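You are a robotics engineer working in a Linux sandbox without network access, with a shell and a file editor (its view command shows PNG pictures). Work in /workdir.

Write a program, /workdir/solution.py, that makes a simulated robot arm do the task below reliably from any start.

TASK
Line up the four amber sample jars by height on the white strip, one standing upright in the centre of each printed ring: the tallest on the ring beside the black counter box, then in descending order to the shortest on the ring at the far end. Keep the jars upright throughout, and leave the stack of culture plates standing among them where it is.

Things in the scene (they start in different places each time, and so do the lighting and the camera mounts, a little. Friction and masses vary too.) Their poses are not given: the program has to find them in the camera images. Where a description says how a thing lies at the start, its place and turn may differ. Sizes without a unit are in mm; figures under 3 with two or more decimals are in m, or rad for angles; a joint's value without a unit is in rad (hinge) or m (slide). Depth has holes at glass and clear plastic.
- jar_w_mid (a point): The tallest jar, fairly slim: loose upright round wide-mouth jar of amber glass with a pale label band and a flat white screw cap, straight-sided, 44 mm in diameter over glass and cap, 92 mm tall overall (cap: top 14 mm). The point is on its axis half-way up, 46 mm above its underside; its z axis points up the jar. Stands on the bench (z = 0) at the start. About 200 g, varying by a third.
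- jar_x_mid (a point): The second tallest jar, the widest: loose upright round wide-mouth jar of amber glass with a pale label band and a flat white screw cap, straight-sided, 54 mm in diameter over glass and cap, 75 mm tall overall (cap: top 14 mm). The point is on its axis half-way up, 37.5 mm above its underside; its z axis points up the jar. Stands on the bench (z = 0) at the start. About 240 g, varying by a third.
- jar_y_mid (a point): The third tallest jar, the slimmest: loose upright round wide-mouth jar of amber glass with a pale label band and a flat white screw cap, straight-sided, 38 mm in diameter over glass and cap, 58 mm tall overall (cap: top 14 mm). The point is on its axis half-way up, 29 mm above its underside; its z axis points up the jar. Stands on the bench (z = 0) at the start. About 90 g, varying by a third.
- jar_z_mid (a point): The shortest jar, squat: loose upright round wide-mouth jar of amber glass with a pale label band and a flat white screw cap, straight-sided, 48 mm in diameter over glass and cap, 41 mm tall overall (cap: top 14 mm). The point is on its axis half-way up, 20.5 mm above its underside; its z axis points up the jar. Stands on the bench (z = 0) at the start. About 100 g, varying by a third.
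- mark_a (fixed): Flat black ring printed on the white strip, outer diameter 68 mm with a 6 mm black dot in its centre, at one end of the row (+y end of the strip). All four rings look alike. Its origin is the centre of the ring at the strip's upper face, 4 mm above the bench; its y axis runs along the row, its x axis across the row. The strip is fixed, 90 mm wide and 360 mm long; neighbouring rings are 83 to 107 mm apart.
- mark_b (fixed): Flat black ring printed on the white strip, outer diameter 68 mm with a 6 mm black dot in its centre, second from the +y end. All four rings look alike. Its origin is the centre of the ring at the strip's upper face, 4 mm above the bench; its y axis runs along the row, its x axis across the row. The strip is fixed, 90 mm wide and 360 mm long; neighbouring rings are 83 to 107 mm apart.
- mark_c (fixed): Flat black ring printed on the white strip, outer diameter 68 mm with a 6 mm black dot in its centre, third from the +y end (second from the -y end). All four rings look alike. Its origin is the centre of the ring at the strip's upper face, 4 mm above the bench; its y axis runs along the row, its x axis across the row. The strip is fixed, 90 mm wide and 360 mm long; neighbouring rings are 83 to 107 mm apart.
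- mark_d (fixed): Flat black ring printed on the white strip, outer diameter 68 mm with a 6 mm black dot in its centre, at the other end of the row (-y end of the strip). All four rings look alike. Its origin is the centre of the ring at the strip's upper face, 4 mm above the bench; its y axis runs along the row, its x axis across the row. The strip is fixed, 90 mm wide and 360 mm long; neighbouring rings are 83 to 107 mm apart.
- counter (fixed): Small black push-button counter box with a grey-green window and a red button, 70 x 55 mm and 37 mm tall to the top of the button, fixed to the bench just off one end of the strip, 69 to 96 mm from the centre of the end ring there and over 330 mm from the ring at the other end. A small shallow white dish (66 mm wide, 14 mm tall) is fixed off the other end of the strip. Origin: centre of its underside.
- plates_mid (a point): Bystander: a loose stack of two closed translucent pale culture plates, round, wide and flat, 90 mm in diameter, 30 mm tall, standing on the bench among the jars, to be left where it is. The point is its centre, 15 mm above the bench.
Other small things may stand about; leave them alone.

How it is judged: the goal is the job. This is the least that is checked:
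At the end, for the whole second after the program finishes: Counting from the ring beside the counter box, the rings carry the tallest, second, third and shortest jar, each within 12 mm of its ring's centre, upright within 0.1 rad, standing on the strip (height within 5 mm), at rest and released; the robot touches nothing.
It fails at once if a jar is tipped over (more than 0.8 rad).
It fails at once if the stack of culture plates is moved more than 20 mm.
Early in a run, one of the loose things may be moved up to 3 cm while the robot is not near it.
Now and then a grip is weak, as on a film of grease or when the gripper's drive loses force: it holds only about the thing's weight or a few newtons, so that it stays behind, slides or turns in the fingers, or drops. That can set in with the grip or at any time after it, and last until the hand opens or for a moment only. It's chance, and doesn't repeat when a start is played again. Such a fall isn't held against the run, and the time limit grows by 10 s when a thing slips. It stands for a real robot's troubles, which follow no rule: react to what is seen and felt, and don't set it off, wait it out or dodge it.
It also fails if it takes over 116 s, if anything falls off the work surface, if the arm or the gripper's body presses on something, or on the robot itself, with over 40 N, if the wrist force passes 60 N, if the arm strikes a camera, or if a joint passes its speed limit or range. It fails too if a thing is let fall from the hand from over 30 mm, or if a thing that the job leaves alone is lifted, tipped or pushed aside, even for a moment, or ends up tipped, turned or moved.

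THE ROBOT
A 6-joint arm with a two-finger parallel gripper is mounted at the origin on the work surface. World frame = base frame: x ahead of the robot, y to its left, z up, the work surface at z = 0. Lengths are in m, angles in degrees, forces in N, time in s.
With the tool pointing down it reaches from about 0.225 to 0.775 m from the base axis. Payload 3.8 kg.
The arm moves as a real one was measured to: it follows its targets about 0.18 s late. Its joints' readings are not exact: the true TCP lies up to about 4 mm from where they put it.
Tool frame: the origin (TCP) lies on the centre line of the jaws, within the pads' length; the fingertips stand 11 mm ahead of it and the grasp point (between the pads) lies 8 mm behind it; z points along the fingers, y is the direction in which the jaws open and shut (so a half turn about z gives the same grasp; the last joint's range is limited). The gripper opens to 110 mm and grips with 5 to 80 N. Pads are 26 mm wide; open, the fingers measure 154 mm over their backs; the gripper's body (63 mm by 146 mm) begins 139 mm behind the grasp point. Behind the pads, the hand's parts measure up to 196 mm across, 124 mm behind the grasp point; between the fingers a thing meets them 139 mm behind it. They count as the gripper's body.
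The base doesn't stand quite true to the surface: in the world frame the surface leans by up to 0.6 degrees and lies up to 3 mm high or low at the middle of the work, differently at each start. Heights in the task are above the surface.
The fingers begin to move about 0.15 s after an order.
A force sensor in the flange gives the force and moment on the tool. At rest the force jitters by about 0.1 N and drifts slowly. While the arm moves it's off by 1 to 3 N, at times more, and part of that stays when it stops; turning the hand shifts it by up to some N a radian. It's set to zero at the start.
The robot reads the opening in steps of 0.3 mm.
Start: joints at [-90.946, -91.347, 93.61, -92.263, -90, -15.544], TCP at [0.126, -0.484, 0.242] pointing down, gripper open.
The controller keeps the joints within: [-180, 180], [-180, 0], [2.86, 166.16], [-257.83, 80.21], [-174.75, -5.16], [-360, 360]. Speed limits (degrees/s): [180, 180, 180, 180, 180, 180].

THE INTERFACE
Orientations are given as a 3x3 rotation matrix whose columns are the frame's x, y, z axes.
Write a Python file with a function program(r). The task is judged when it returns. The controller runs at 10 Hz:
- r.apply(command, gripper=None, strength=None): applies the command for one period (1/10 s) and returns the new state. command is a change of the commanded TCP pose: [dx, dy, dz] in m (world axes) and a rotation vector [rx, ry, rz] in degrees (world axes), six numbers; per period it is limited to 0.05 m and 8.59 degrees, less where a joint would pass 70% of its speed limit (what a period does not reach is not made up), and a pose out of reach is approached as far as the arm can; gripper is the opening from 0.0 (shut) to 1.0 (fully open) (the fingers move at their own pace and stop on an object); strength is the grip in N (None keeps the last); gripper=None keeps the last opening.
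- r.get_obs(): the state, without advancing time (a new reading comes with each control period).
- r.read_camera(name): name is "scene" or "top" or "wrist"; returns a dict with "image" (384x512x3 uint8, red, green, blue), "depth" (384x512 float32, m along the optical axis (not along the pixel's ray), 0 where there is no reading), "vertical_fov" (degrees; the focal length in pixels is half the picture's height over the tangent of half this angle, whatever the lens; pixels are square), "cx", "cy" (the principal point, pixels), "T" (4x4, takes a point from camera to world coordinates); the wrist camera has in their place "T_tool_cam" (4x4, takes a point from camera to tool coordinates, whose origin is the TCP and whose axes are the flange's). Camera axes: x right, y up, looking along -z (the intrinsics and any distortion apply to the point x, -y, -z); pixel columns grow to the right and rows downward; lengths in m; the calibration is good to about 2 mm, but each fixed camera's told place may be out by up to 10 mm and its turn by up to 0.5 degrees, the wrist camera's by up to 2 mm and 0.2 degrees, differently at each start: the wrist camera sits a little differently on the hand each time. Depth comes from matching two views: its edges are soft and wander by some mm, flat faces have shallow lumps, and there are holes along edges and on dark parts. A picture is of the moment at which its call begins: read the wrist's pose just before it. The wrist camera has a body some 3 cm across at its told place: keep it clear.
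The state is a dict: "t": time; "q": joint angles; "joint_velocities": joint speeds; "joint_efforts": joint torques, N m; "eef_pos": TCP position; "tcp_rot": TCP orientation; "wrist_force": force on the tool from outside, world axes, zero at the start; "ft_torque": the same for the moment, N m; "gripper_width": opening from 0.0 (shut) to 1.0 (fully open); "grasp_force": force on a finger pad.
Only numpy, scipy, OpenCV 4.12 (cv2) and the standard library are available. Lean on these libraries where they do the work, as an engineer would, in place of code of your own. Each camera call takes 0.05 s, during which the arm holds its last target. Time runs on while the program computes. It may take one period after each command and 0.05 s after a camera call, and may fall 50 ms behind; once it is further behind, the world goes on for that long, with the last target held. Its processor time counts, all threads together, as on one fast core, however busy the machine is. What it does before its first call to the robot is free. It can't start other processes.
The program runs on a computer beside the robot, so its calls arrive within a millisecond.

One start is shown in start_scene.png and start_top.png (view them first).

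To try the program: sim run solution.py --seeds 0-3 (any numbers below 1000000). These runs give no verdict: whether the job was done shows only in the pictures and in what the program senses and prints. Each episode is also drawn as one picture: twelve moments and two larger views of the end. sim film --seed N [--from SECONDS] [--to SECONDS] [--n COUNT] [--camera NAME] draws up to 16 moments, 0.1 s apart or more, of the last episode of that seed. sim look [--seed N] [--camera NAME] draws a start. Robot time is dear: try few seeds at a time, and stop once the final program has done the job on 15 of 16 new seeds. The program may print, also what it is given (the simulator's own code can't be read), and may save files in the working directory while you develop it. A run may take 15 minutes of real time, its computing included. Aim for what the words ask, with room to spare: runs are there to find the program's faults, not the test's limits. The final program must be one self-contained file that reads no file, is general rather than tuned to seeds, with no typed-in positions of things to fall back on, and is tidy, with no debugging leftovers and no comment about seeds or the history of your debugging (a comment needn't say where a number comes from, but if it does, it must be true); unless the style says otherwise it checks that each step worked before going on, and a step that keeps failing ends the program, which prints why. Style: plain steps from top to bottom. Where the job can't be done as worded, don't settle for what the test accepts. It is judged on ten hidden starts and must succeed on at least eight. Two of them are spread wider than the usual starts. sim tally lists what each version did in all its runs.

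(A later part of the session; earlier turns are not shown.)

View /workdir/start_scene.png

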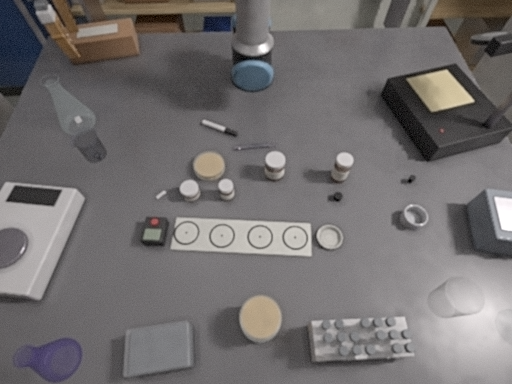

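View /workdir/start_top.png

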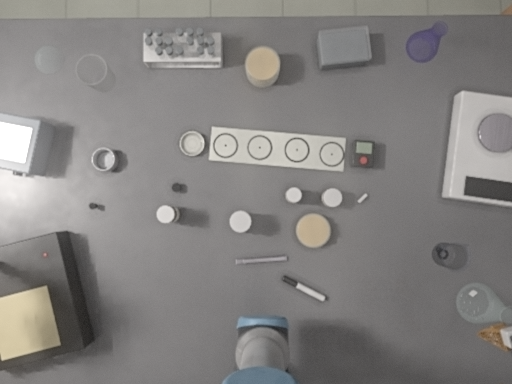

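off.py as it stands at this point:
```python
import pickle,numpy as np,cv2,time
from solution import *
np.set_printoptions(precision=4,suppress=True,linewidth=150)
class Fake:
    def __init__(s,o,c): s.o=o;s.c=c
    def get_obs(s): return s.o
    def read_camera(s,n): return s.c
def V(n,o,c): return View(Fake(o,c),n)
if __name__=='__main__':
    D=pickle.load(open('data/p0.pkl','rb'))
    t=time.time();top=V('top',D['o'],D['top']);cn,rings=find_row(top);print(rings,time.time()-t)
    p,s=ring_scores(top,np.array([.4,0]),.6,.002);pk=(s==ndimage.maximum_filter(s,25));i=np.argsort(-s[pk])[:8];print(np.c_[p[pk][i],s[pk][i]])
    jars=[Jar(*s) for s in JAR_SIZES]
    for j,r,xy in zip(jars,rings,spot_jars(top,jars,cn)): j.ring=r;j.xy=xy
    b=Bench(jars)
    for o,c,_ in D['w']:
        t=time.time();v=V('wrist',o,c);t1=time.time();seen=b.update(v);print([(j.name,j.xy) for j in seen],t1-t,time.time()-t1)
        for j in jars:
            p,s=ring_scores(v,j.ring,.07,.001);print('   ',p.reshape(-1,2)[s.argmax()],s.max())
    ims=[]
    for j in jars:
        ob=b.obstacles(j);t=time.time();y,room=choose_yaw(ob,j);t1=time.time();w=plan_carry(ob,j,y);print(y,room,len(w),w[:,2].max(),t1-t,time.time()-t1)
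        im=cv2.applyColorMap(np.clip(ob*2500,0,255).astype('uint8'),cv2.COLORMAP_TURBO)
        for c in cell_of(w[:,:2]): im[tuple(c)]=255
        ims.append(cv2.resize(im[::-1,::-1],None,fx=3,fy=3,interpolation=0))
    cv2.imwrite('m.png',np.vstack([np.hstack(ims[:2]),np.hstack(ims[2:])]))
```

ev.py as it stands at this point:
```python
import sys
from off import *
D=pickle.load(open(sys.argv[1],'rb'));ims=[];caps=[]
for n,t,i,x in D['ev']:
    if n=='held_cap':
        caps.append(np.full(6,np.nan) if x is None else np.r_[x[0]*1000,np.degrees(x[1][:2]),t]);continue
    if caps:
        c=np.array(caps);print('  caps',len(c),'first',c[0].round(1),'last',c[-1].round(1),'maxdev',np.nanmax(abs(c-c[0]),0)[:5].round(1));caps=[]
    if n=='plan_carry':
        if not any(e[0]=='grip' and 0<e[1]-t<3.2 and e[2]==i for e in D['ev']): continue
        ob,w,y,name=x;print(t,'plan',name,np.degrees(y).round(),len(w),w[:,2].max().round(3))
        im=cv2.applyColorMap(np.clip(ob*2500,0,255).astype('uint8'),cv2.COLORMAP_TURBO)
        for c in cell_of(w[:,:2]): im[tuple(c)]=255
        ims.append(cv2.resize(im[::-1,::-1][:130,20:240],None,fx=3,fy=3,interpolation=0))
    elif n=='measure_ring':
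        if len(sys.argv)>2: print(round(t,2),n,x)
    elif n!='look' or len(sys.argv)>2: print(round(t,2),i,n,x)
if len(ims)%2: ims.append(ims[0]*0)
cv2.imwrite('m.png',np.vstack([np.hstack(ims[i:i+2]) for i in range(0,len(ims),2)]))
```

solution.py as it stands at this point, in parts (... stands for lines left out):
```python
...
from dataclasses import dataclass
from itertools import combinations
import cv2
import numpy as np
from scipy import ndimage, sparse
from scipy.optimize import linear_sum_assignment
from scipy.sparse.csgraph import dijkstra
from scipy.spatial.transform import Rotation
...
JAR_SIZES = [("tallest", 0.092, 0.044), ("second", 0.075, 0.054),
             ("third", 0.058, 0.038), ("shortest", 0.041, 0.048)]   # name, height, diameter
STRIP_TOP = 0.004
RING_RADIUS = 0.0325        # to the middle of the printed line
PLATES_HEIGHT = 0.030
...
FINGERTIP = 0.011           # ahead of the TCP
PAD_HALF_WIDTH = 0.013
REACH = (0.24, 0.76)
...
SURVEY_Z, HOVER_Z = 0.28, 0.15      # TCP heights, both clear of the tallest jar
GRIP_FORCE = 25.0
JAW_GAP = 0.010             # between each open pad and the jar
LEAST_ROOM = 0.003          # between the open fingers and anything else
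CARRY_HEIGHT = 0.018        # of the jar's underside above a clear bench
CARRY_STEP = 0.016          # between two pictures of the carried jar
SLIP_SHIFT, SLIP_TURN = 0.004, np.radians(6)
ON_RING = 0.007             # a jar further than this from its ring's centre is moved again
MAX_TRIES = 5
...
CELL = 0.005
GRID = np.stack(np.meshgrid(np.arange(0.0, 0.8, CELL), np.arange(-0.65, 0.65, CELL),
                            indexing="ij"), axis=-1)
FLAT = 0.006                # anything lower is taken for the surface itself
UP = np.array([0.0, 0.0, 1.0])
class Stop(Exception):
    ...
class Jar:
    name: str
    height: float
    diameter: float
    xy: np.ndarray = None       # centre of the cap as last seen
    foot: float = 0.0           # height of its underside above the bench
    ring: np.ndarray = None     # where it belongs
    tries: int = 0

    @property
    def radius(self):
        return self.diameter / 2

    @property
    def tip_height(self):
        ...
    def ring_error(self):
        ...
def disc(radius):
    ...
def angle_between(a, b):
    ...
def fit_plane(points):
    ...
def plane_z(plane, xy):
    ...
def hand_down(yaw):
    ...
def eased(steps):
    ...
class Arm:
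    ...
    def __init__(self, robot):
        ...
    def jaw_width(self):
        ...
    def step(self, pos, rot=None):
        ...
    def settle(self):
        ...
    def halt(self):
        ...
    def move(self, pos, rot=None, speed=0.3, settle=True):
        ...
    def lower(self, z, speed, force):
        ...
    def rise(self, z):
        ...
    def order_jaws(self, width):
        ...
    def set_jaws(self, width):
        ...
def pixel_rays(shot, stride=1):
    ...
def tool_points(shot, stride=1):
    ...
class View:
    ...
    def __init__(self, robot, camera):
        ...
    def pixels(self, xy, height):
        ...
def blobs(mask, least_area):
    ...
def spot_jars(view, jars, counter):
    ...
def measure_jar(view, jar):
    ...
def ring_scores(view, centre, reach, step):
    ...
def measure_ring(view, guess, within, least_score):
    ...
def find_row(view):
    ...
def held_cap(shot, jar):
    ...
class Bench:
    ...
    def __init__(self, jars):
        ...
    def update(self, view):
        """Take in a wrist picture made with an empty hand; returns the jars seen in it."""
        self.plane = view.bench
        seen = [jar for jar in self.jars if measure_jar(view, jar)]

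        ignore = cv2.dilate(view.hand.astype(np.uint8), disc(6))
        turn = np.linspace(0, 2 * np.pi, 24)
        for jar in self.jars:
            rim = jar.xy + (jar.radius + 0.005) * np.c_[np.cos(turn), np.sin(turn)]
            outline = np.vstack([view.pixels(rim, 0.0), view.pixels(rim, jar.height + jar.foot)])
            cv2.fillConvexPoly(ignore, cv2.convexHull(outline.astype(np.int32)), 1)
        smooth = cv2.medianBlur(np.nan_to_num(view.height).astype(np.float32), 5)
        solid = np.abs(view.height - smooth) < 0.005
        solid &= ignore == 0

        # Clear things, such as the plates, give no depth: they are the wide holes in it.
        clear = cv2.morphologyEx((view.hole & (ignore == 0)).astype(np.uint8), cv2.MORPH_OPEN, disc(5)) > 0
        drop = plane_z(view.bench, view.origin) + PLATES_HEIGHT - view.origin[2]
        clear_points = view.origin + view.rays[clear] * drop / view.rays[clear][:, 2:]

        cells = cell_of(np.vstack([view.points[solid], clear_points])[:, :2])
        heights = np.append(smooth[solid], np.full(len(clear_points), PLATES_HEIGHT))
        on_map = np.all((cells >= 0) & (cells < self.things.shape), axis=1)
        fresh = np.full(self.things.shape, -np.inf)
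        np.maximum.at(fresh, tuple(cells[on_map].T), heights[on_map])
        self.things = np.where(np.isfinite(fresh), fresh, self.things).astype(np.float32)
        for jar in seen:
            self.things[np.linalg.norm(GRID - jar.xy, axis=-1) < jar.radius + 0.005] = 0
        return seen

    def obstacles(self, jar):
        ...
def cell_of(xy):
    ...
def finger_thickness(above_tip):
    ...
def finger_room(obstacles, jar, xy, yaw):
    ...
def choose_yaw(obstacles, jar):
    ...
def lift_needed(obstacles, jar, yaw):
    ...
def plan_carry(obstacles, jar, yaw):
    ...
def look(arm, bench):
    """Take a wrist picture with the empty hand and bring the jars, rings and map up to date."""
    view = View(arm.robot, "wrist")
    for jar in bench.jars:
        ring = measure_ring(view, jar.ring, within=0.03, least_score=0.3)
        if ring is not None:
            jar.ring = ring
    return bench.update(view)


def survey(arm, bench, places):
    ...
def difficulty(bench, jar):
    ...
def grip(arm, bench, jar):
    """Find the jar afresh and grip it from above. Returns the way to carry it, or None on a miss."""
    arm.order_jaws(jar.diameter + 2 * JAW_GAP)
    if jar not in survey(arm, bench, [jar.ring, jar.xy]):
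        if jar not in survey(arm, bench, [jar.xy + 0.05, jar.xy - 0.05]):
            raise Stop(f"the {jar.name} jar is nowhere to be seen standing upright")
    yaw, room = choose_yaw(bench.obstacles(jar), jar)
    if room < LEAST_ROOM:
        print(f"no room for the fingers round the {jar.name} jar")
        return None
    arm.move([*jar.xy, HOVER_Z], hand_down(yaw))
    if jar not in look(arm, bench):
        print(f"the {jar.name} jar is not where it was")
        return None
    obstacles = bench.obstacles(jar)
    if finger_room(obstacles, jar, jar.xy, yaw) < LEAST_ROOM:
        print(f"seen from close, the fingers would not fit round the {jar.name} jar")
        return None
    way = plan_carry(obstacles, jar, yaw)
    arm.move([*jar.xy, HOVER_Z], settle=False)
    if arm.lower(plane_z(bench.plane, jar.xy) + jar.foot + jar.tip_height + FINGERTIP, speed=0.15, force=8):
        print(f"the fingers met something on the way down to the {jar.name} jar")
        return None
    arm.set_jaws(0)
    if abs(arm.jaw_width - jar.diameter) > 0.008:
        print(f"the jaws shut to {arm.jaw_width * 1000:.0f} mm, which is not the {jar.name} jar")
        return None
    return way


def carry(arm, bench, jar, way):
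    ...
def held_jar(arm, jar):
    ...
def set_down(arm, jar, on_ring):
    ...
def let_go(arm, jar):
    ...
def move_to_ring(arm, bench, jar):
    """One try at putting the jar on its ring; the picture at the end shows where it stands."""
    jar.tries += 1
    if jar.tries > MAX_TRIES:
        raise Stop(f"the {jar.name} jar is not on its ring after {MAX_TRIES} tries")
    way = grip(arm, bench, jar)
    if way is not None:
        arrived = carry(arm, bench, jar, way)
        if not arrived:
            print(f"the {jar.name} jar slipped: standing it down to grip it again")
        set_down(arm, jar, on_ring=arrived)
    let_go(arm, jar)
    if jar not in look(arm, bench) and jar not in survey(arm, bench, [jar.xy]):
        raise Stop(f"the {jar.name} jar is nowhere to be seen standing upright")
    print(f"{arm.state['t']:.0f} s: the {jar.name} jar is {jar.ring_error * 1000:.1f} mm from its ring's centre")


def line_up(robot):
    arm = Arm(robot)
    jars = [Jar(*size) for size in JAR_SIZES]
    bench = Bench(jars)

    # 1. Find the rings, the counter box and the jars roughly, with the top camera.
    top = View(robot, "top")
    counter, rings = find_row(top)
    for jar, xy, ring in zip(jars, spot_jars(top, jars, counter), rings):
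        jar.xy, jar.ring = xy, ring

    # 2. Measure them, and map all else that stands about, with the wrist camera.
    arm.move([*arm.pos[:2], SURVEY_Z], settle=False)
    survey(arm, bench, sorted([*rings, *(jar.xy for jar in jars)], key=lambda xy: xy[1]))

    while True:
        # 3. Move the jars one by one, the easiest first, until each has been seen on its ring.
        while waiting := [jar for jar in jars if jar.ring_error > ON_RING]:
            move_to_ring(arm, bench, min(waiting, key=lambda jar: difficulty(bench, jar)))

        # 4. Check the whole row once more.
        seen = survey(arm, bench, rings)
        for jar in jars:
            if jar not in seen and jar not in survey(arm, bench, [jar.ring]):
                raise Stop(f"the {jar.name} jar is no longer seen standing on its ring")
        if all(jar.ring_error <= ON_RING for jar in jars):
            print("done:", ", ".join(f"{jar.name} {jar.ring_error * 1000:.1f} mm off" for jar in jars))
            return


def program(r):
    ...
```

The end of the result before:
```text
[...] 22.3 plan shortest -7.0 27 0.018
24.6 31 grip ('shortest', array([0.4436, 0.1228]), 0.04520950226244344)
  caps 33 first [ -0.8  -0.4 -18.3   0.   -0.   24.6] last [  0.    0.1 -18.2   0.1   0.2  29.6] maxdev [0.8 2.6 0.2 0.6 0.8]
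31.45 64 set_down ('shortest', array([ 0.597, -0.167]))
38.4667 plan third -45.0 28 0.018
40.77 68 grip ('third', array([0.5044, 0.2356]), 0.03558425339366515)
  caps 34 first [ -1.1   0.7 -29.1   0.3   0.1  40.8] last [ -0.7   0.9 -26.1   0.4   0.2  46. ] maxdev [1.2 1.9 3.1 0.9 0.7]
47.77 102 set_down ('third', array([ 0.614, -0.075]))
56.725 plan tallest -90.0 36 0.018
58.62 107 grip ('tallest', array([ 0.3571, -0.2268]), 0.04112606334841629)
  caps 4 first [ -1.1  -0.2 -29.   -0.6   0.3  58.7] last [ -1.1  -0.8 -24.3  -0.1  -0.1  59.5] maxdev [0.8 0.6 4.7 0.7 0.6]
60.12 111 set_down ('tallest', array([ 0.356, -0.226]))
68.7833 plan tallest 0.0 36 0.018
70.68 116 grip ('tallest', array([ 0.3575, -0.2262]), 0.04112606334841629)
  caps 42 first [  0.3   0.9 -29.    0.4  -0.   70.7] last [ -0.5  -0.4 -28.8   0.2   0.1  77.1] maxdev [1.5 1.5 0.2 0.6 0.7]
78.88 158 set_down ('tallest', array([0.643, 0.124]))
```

```bash
cd /workdir; cat > t4.py <<'E'
from off import *
for f,a,b in(('r4',12,15.5),('r6',40.7,46.1),('r6',58.5,60.5)):
    D=pickle.load(open(f'data/{f}.pkl','rb'));print(f,[round(float(e[3][0][2])*1000,1) for e in D['ev'] if e[0]=='held_cap' and a<e[1]<b])
    print([round(o['grasp_force'],1) for _,_,o in D['log'] if a<o['t']<b])
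for f in('r3','r5','r6'):
    D=pickle.load(open(f'data/{f}.pkl','rb'));placed={};print(f)
    for n,t,i,x in D['ev']:
        if n=='set_down': placed[x[0]]=x[1]
        if n=='look' and i in D['shots']:
            v=V(*D['shots'][i])
            for nm,xy,ft in x:
                if nm in placed:
                    rg=measure_ring(v,placed[nm],.012,0.0);p,s=ring_scores(v,placed[nm],.052,.001)
                    print(round(t,1),nm,'rel cam',(xy-v.origin[:2]).round(2),'z',v.origin[2].round(2),'err',((xy-placed[nm])*1000).round(1),'ring',None if rg is None else ((rg-placed[nm])*1000).round(1),s.max().round(2))
E
python3 t4.py
```

View /workdir/m_6.png

```text
r4 [-29.1, -29.1, -29.2, -29.2, -29.1, -29.1, -29.1, -29.1, -29.0, -28.0, -25.5, -25.4, -25.3, -25.5, -25.4, -25.4, -25.4, -25.4, -25.4, -25.4, -25.5]
[25.0, 25.0, 25.0, 25.0, 25.0, 25.0, 25.0, 25.0, 25.0, 25.0, 6.6, 25.0, 25.0, 25.0, 25.0, 25.0, 25.0, 25.0, 25.0, 25.0, 25.0, 25.0, 25.0, 25.0]
r6 [-29.1, -29.1, -29.1, -29.1, -29.1, -29.2, -29.0, -28.7, -26.0, -26.0, -26.1, -26.2, -26.1, -26.1, -26.1, -26.1, -26.1, -26.1, -26.1, -26.0, -26.1, -26.1, -26.1, -26.1, -26.1, -26.1, -26.0, -26.2, -26.1, -26.1, -26.1, -26.0, -26.0, -26.1]
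[25.0, 25.0, 25.0, 25.0, 25.0, 25.0, 25.0, 6.9, 25.0, 25.0, 25.0, 25.0, 25.0, 25.0, 25.0, 25.0, 25.0, 25.0, 25.0, 25.0, 25.0, 25.0, 25.0, 25.0, 25.0, 25.0, 25.0, 25.0, 25.0, 25.0, 25.0, 25.0, 25.0, 25.0, 25.0, 25.0, 25.0]
r6 [-29.0, -28.7, -24.6, -24.3]
[25.0, 25.0, 5.9, 5.8, 5.8, 5.8, 5.8, 5.8, 5.8, 5.8, 5.8, 5.8, 5.8, 5.8, 5.8, 5.8, 0.0, 0.0]
r3
18.7 tallest rel cam [-0.02  0.07] z 0.36 err [-0.3 -0.3] ring [0. 1.] 0.27
22.1 tallest rel cam [ 0.15 -0.09] z 0.36 err [2.9 1.3] ring [3. 1.] 0.36
31.8 third rel cam [-0.03  0.07] z 0.36 err [-0.6  1.5] ring [-1.  0.] 0.36
33.4 third rel cam [ 0.09 -0.05] z 0.49 err [0.5 4.5] ring [2. 1.] 0.35
35.0 tallest rel cam [ 0.07 -0.  ] z 0.49 err [1.4 1.7] ring [2. 1.] 0.26
36.6 tallest rel cam [0.19 0.14] z 0.36 err [1.  2.3] ring [0. 2.] 0.33
48.8 third rel cam [-0.03 -0.02] z 0.36 err [1.  1.4] ring [ 0. -1.] 0.45
48.8 shortest rel cam [-0.02  0.07] z 0.36 err [-0.2  0.9] ring [-1.  1.] 0.28
50.3 third rel cam [0.08 0.04] z 0.49 err [1.6 5.1] ring [1. 1.] 0.34
51.5 third rel cam [ 0.08 -0.11] z 0.49 err [2.5 2.9] ring [3. 0.] 0.35
51.5 shortest rel cam [ 0.09 -0.03] z 0.49 err [1.8 2.3] ring [2. 1.] 0.26
66.8 tallest rel cam [-0.04 -0.03] z 0.36 err [ 0.8 -0.6] ring [ 0. -1.] 0.29
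66.8 second rel cam [-0.02  0.07] z 0.36 err [1.8 1.1] ring [ 0. -1.] 0.16
66.8 third rel cam [-0.01  0.17] z 0.36 err [0.6 3.5] ring [-1.  0.] 0.26
67.9 tallest rel cam [-0.04 -0.06] z 0.49 err [2.1 1.6] ring [ 2. -1.] 0.23
67.9 second rel cam [-0.02  0.04] z 0.49 err [2.8 1.2] ring [-1. -2.] 0.05
67.9 third rel cam [-0.01  0.14] z 0.49 err [1.6 3.2] ring [0. 1.] 0.28
67.9 shortest rel cam [-0.    0.23] z 0.49 err [0.3 1.7] ring [-2.  2.] 0.19
69.3 second rel cam [-0.02 -0.15] z 0.49 err [5.4 0.7] ring [3. 0.] 0.08
69.3 third rel cam [-0.01 -0.04] z 0.49 err [2.9 2.5] ring [ 1. -1.] 0.4
69.3 shortest rel cam [-0.    0.04] z 0.49 err [0.6 2.6] ring [0. 1.] 0.19
r5
18.6 third rel cam [-0.03  0.07] z 0.36 err [-0.3  1.4] ring [0. 0.] 0.4
20.4 third rel cam [ 0.06 -0.16] z 0.49 err [3.1 1.9] ring [ 2. -1.] 0.4
22.1 third rel cam [ 0.18 -0.02] z 0.36 err [2.8 3.9] ring [2. 1.] 0.4
31.6 tallest rel cam [-0.02  0.07] z 0.36 err [1.5 1.9] ring [0. 0.] 0.34
33.2 third rel cam [-0.02  0.03] z 0.49 err [2.2 0.8] ring [0. 1.] 0.41
34.3 third rel cam [-0.03  0.07] z 0.36 err [0.4 0.8] ring [0. 0.] 0.4
41.8 third rel cam [-0.03  0.07] z 0.36 err [-1.1  1. ] ring [0. 0.] 0.4
43.4 tallest rel cam [0.15 0.13] z 0.49 err [1.4 4.5] ring [0. 2.] 0.34
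43.4 third rel cam [ 0.11 -0.06] z 0.49 err [0.1 2.7] ring [2. 1.] 0.39
44.4 third rel cam [0.11 0.06] z 0.49 err [0.3 2.5] ring [1. 2.] 0.36
57.6 tallest rel cam [-0.    0.17] z 0.36 err [-0.8  3.4] ring [0. 0.] 0.22
57.6 second rel cam [-0.02  0.07] z 0.36 err [0.2 1.4] ring [0. 0.] 0.2
57.6 third rel cam [-0.04 -0.03] z 0.36 err [0.2 1.2] ring [ 0. -2.] 0.44
59.0 third rel cam [0.08 0.03] z 0.49 err [-0.3  3.4] ring [1. 1.] 0.37
60.4 tallest rel cam [0.12 0.02] z 0.49 err [1.3 3.3] ring [1. 2.] 0.33
60.4 second rel cam [ 0.1  -0.08] z 0.49 err [1.6 3.1] ring [1. 2.] 0.09
78.2 third rel cam [-0.01  0.17] z 0.36 err [-1.   2.8] ring [0. 0.] 0.22
78.2 shortest rel cam [-0.02  0.07] z 0.36 err [0.5 2.5] ring [0. 0.] 0.3
80.1 tallest rel cam [0.01 0.04] z 0.49 err [1.2 1.5] ring [0. 1.] 0.27
80.1 second rel cam [-0.02 -0.05] z 0.49 err [0.4 1.8] ring [-11.   4.] 0.05
80.1 third rel cam [-0.03 -0.15] z 0.49 err [1.  1.8] ring [ 2. -2.] 0.39
81.3 tallest rel cam [0.   0.23] z 0.49 err [-2.1  3. ] ring [-1.  2.] 0.14
81.3 second rel cam [-0.02  0.13] z 0.49 err [-0.8  0.8] ring [-1.  1.] 0.14
81.3 third rel cam [-0.03  0.04] z 0.49 err [0.6 2.2] ring [0. 0.] 0.4
81.3 shortest rel cam [-0.05 -0.06] z 0.49 err [1.7 0.5] ring [ 2. -1.] 0.14
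r6
18.1 second rel cam [-0.02  0.07] z 0.36 err [0.5 0.6] ring [0. 0.] 0.27
20.9 second rel cam [ 0.08 -0.07] z 0.49 err [2.4 2. ] ring [2. 2.] 0.07
22.2 second rel cam [ 0.17 -0.03] z 0.36 err [4.2 2.9] ring [2. 1.] 0.35
33.4 shortest rel cam [-0.02  0.07] z 0.36 err [0.1 0.4] ring [0. 1.] 0.34
35.2 second rel cam [0.05 0.03] z 0.49 err [1.2 1.8] ring [-9.  1.] 0.05
35.2 shortest rel cam [ 0.02 -0.16] z 0.49 err [3.2 0.4] ring [ 2. -1.] 0.29
38.4 second rel cam [ 0.16 -0.15] z 0.36 err [6.7 0.5] ring [ 4. -1.] 0.36
49.6 third rel cam [0.03 0.07] z 0.36 err [1.7 1. ] ring [0. 0.] 0.42
49.6 shortest rel cam [ 0.02 -0.03] z 0.36 err [ 2.3 -1. ] ring [ 2. -1.] 0.29
51.5 second rel cam [ 0.1  -0.07] z 0.49 err [2.4 2.3] ring [2. 1.] 0.08
51.5 third rel cam [ 0.09 -0.17] z 0.49 err [3. 3.] ring [ 2. -1.] 0.43
52.7 second rel cam [0.1  0.05] z 0.49 err [0.9 2.5] ring [1. 0.] 0.14
52.7 third rel cam [ 0.09 -0.04] z 0.49 err [1.9 2.5] ring [1. 0.] 0.4
52.7 shortest rel cam [ 0.07 -0.13] z 0.49 err [3.7 0.7] ring [3. 0.] 0.33
53.8 third rel cam [0.09 0.09] z 0.49 err [0.1 2.9] ring [-1.  2.] 0.38
53.8 shortest rel cam [ 0.07 -0.01] z 0.49 err [2.6 0.5] ring [2. 1.] 0.29
61.8 tallest rel cam [0.07 0.02] z 0.36 err [-0.1 -0.5] ring [ 3. -9.] 0.02
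64.8 second rel cam [ 0.11 -0.07] z 0.49 err [2.8 1.6] ring [2. 1.] 0.08
64.8 third rel cam [ 0.09 -0.17] z 0.49 err [3.4 3.6] ring [ 2. -1.] 0.42
65.9 second rel cam [0.11 0.05] z 0.49 err [1.4 2.8] ring [1. 0.] 0.17
65.9 third rel cam [ 0.09 -0.04] z 0.49 err [2.6 4.1] ring [1. 0.] 0.4
65.9 shortest rel cam [ 0.08 -0.14] z 0.49 err [3.9 1. ] ring [3. 0.] 0.33
67.1 tallest rel cam [-0.17 -0.07] z 0.49 err [ 2.3 -1.2] ring [-3. -6.] 0.02
67.1 third rel cam [0.09 0.08] z 0.49 err [0.1 1.9] ring [0. 2.] 0.39
67.1 shortest rel cam [ 0.08 -0.01] z 0.49 err [2.3 0.5] ring [2. 1.] 0.28
68.7 tallest rel cam [-0.03  0.07] z 0.36 err [ 1.6 -0.2] ring [3. 5.] 0.02
68.7 shortest rel cam [0.22 0.13] z 0.36 err [3.2 4.2] ring [0. 3.] 0.4
80.5 tallest rel cam [-0.02  0.07] z 0.36 err [0.7 0.6] ring [0. 0.] 0.39
80.5 second rel cam [-0.04 -0.04] z 0.36 err [1.9 0. ] ring [ 2. -2.] 0.07
81.7 tallest rel cam [0.   0.04] z 0.49 err [1.  1.4] ring [0. 0.] 0.25
81.7 second rel cam [-0.01 -0.07] z 0.49 err [2.2 0.5] ring [1. 9.] 0.06
81.7 third rel cam [-0.03 -0.16] z 0.49 err [2.7 1.1] ring [ 1. -2.] 0.38
83.0 second rel cam [-0.02  0.12] z 0.49 err [-1.7  1. ] ring [ 0. -1.] 0.13
83.0 third rel cam [-0.03  0.03] z 0.49 err [1.1 2.9] ring [-1.  0.] 0.4
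83.0 shortest rel cam [-0.04 -0.06] z 0.49 err [ 2.9 -0.8] ring [ 2. -1.] 0.19
```

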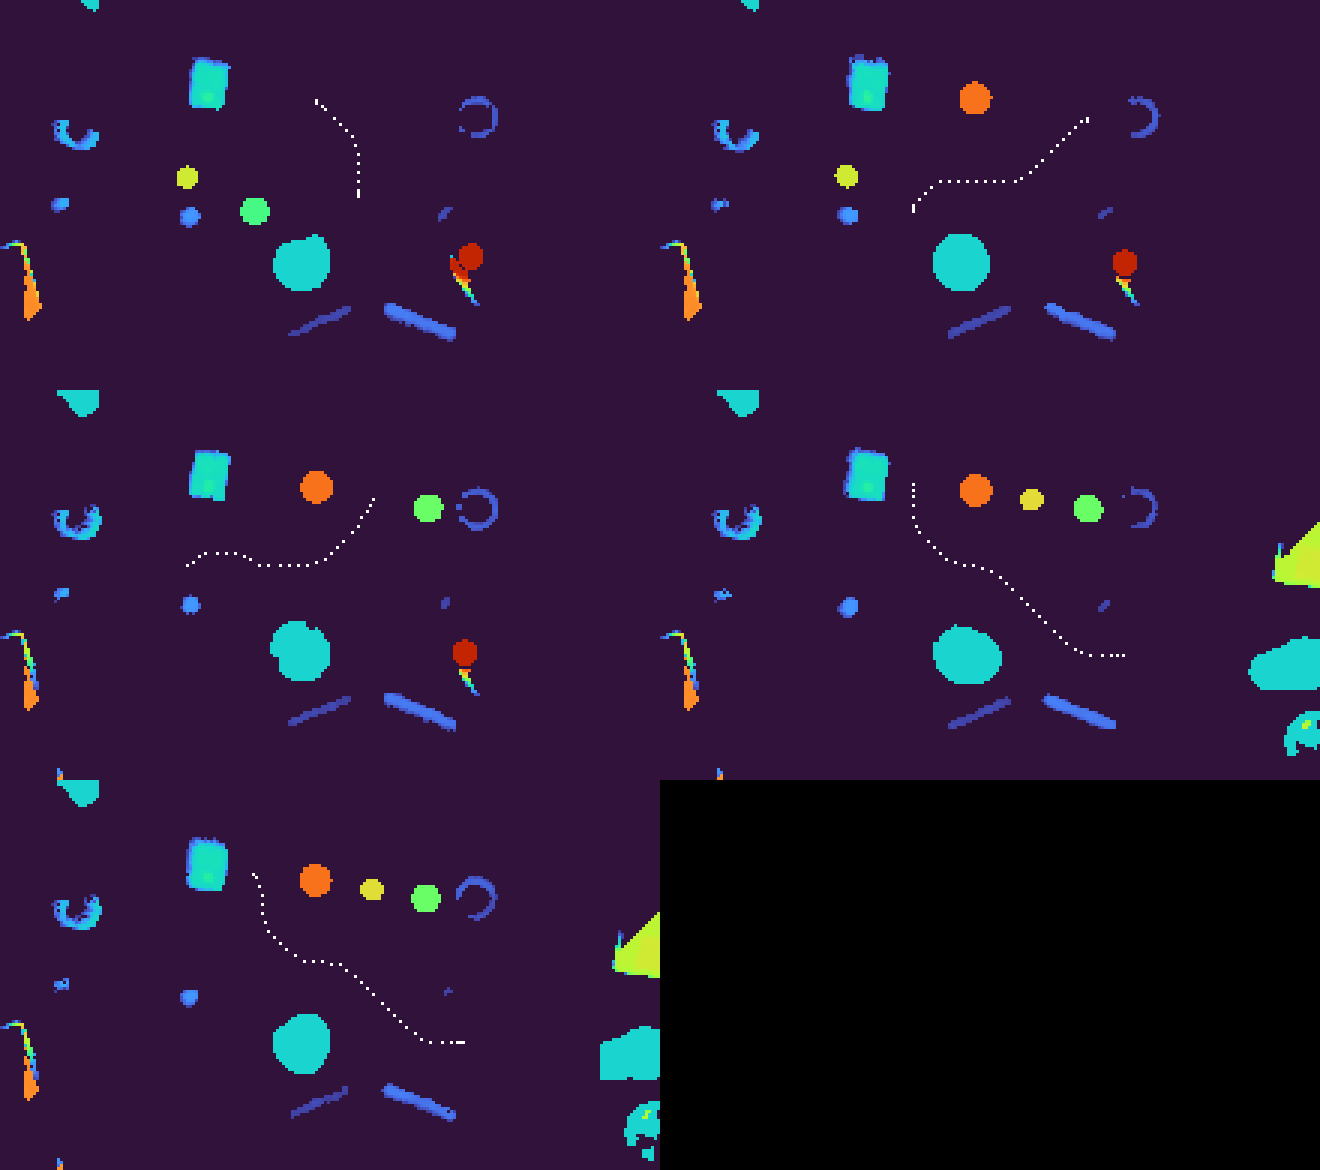

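```bash
cd /workdir; python3 - <<'E'
s=open('solution.py').read()
def R(a,b):
    global s
    assert s.count(a)==1,a
    s=s.replace(a,b)
def B(a,b,t):
    global s
    i=s.index(a);j=s.index(b,i);s=s[:i]+t+s[j:]
B('ON_RING =','MAX_TRIES','''PLACED_WITHIN = 0.006       # of the ring's centre, as seen from straight above
STILL_WITHIN = 0.010        # as seen later, from further off and less exactly
''')
R('    tries: int = 0\n','    placed: bool = False\n    tries: int = 0\n')
R('''        solid = np.abs(view.height - smooth) < 0.005
        solid &= ignore == 0
''','''        steep = cv2.morphologyEx(smooth, cv2.MORPH_GRADIENT, disc(1)) > 0.006
        solid = (np.abs(view.height - smooth) < 0.004) & ~steep & (ignore == 0)
''')
R('''        smooth = cv2.medianBlur''','''        # Depth smears along the line of sight at edges, so only the flatter parts count.
        smooth = cv2.medianBlur''')
R('< jar.radius + 0.005] = 0','< jar.radius + 0.007] = 0')
R('''least_score=0.3)
        if ring is not None:
            jar.ring = ring
    return bench.update(view)
''','''least_score=0.22)
        if ring is not None:
            jar.ring = ring
    seen = bench.update(view)
    for jar in seen:
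        jar.placed = jar.placed and jar.ring_error <= STILL_WITHIN
    return seen
''')
R('''    print(f"{arm.state['t']:.0f} s''','''    jar.placed = jar.ring_error <= PLACED_WITHIN
    print(f"{arm.state['t']:.0f} s''')
R('if jar.ring_error > ON_RING]','if not jar.placed]')
B('        if all(jar.ring_error','            return\n','''        if all(jar.placed for jar in jars):
            print("done: all four jars stand on their rings")
''')
R('''which is not the {jar.name} jar")
        return None
''','''which is not the {jar.name} jar")
        return None
    if arm.state["grasp_force"] < GRIP_FORCE / 2:
        print(f"the grip on the {jar.name} jar is too weak to lift it")
        return None
''')
open('solution.py','w').write(s)
E
cat > drop_tail.py <<'E'

_carry=carry
def carry(arm,bench,jar,way):
    if jar.tries>1 or jar.name=='shortest': return _carry(arm,bench,jar,way)
    n=[0];st=arm.step;N=4+int(len(way)*(.55 if jar.name!='third' else .8))
    def step(pos,rot=None):
        n[0]+=1
        if n[0]==N:
            arm.state=arm.robot.apply([*(pos-arm.pos),0,0,0],gripper=(jar.diameter+.0005)/.11,strength=5);arm.pos=pos;print('drop at',arm.state['t'],way[N-3]-way[N-4])
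        else: st(pos,rot)
    arm.step=step
    try: return _carry(arm,bench,jar,way)
    finally: del arm.step
E
cat solution.py drop_tail.py dbg_tail.py > dbg.py; sim run dbg.py --seeds 22-23;  for i in 7 8; do echo == $i; python3 ev.py data/r$i.pkl; cp m.png m_$i.png; done
```

```text
seed 22: ran (101.98 s, 1.03 s of it while the program computed)
  peaks (forces smoothed over 0.04 s; joint_speed as a share of its limit): {'wrist_N': 10.53, 'joint_speed': 0.3}
  printed:
    drop at 12.8583 [0.0117 0.0101 0.    ]
    the second jar slipped: standing it down to grip it again
    17 s: the second jar is 103.2 mm from its ring's centre
    29 s: the second jar is 0.4 mm from its ring's centre
    44 s: the shortest jar is 0.3 mm from its ring's centre
    drop at 55.5833 [ 0.013  -0.0084  0.    ]
    the third jar slipped: standing it down to grip it again
    59 s: the third jar is 71.3 mm from its ring's centre
    70 s: the third jar is 2.7 mm from its ring's centre
    drop at 81.55 [0.0024 0.0154 0.    ]
    the tallest jar slipped: standing it down to grip it again
    84 s: the tallest jar is 213.2 mm from its ring's centre
    98 s: the tallest jar is 0.8 mm from its ring's centre
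    done: all four jars stand on their rings
    data/r7.pkl
seed 23: ran (99.98 s, 0.98 s of it while the program computed)
  peaks (forces smoothed over 0.04 s; joint_speed as a share of its limit): {'wrist_N': 8.96, 'joint_speed': 0.31}
  printed:
    drop at 13.9083 [0.0076 0.001  0.    ]
    the third jar slipped: standing it down to grip it again
    18 s: the third jar is 26.3 mm from its ring's centre
    28 s: the third jar is 0.8 mm from its ring's centre
    drop at 35.925 [0.0153 0.0002 0.    ]
    the tallest jar slipped: standing it down to grip it again
    39 s: the tallest jar is 126.0 mm from its ring's centre
    50 s: the tallest jar is 2.3 mm from its ring's centre
    drop at 59.7333 [0.0157 0.0019 0.    ]
    the second jar slipped: standing it down to grip it again
    63 s: the second jar is 216.8 mm from its ring's centre
    75 s: the second jar is 1.6 mm from its ring's centre
    95 s: the shortest jar is 1.0 mm from its ring's centre
    done: all four jars stand on their rings
    data/r8.pkl
seed 22 drawn, picture: /workdir/pics/film_21_22.png
seed 23 drawn, picture: /workdir/pics/film_21_23.png
2 run
== 7
8.9583 plan second 0.0 16 0.018
11.06 5 grip ('second', array([ 0.4708, -0.0482]), 0.051334660633484165)
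  caps 15 first [ -0.1   0.4 -29.1   0.2   0.1  11.1] last [ -0.4  -0.9 -13.9   1.   -4.7  13.6] maxdev [ 0.9  1.4 15.2  1.2  4.9]
15.21 20 set_down ('second', array([ 0.5554, -0.0491]))
19.7167 plan second 0.0 11 0.018
21.82 23 grip ('second', array([ 0.5502, -0.0475]), 0.05308470588235295)
  caps 17 first [ -0.7   0.1 -29.5   1.   -4.   21.9] last [ -0.5  -1.8 -29.1   1.   -4.   24.5] maxdev [0.6 2.  0.4 0.4 0.3]
27.17 40 set_down ('second', array([0.629, 0.018]))
33.2333 plan shortest -7.0 27 0.018
35.53 44 grip ('shortest', array([0.4432, 0.123 ]), 0.04520950226244344)
  caps 33 first [ -0.6   0.6 -18.2  -0.1  -0.   35.6] last [ -0.6   0.1 -18.1   0.1  -0.1  40.6] maxdev [0.6 1.4 0.2 0.7 0.7]
42.48 77 set_down ('shortest', array([ 0.597, -0.167]))
49.3833 plan third -45.0 28 0.018
51.68 81 grip ('third', array([0.5043, 0.2358]), 0.03558425339366515)
  caps 29 first [ -0.6   0.5 -29.2  -0.2  -0.3  51.7] last [ -4.3   1.9 -11.7  -0.   -0.4  56.3] maxdev [ 3.6  1.4 17.5  1.1  1.5]
57.03 110 set_down ('third', array([ 0.5531, -0.0386]))
61.8917 plan third -7.0 9 0.018
64.19 113 grip ('third', array([ 0.5533, -0.037 ]), 0.03558425339366515)
  caps 15 first [ -0.2   0.8 -29.2  -0.1  -0.1  64.2] last [ -0.7  -0.7 -29.1   0.7  -0.1  66.5] maxdev [0.5 1.5 0.2 0.8 0.6]
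68.44 128 set_down ('third', array([ 0.613, -0.075]))
76.2 plan tallest 0.0 36 0.018
78.1 133 grip ('tallest', array([ 0.356, -0.227]), 0.04141773755656109)
  caps 26 first [  1.3   1.3 -29.1   0.6  -0.1  78.2] last [  5.   -0.2 -11.5   0.4   0.   82.3] maxdev [ 3.7  1.7 17.5  1.7  0.9]
82.9 159 set_down ('tallest', array([ 0.4844, -0.0186]))
88.7083 plan tallest 0.0 20 0.018
90.61 163 grip ('tallest', array([ 0.4863, -0.0184]), 0.04141773755656109)
  caps 26 first [ -0.2   0.6 -29.    0.4   0.3  90.7] last [ -0.4   0.4 -28.9   0.   -0.2  94.6] maxdev [0.9 1.  0.1 0.6 0.5]
96.41 189 set_down ('tallest', array([0.643, 0.124]))
== 8
9.7583 plan third 0.0 12 0.018
11.96 5 grip ('third', array([ 0.5252, -0.1103]), 0.03529257918552037)
  caps 16 first [ -0.4   0.1 -28.9  -0.3  -0.3  12. ] last [ -0.4   0.4 -15.3   0.5  -0.5  14.7] maxdev [ 0.7  1.4 13.5  0.8  1.6]
15.86 21 set_down ('third', array([ 0.6073, -0.1504]))
20.2167 plan third 0.0 6 0.018
22.32 24 grip ('third', array([ 0.6063, -0.1496]), 0.03558425339366515)
  caps 12 first [ -0.9  -0.2 -29.3   0.1   0.1  22.4] last [ -0.9   0.3 -29.3   0.   -0.4  24.2] maxdev [0.8 1.2 0.1 0.8 0.6]
26.32 36 set_down ('third', array([ 0.634, -0.148]))
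31.725 plan tallest 0.0 22 0.018
33.52 39 grip ('tallest', array([ 0.4261, -0.0553]), 0.04141773755656109)
  caps 19 first [ -1.2  -0.  -28.8   0.4  -0.2  33.6] last [  4.   -0.7 -11.    0.1  -0.4  36.8] maxdev [ 5.2  0.8 17.8  0.7  0.9]
37.38 58 set_down ('tallest', array([ 0.5565, -0.008 ]))
41.7833 plan tallest 0.0 13 0.018
43.58 61 grip ('tallest', array([ 0.5584, -0.0078]), 0.04141773755656109)
  caps 19 first [ -0.6   1.1 -28.8   0.3  -0.   43.6] last [ -0.9  -0.1 -28.7   0.2   0.1  46.5] maxdev [0.8 2.  0.1 0.6 0.6]
48.43 80 set_down ('tallest', array([0.673, 0.044]))
54.4333 plan second 0.0 33 0.018
56.43 84 grip ('second', array([ 0.3485, -0.2699]), 0.051334660633484165)
  caps 25 first [ -1.4  -0.5 -28.8   0.1  -0.1  56.5] last [  2.8   1.  -10.4   0.2   0.   60.5] maxdev [ 4.2  1.9 18.4  0.7  1.9]
61.08 109 set_down ('second', array([ 0.4361, -0.0597]))
65.7417 plan second 0.0 18 0.018
67.74 112 grip ('second', array([ 0.4352, -0.0593]), 0.051334660633484165)
  caps 24 first [ -0.5  -0.3 -28.8  -0.   -0.2  67.8] last [ -0.6   0.4 -28.6  -0.1  -0.1  71.4] maxdev [0.6 2.1 0.1 0.6 0.3]
73.24 136 set_down ('second', array([ 0.652, -0.05 ]))
80.5 plan shortest 0.0 53 0.018
82.8 141 grip ('shortest', array([0.4421, 0.2689]), 0.04520950226244344)
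  caps 59 first [ -0.8  -0.6 -17.9  -0.3  -0.4  82.8] last [ -0.7  -0.1 -17.8  -0.1   0.2  91.8] maxdev [0.7 1.9 0.1 0.8 0.8]
93.55 200 set_down ('shortest', array([ 0.616, -0.242]))
```

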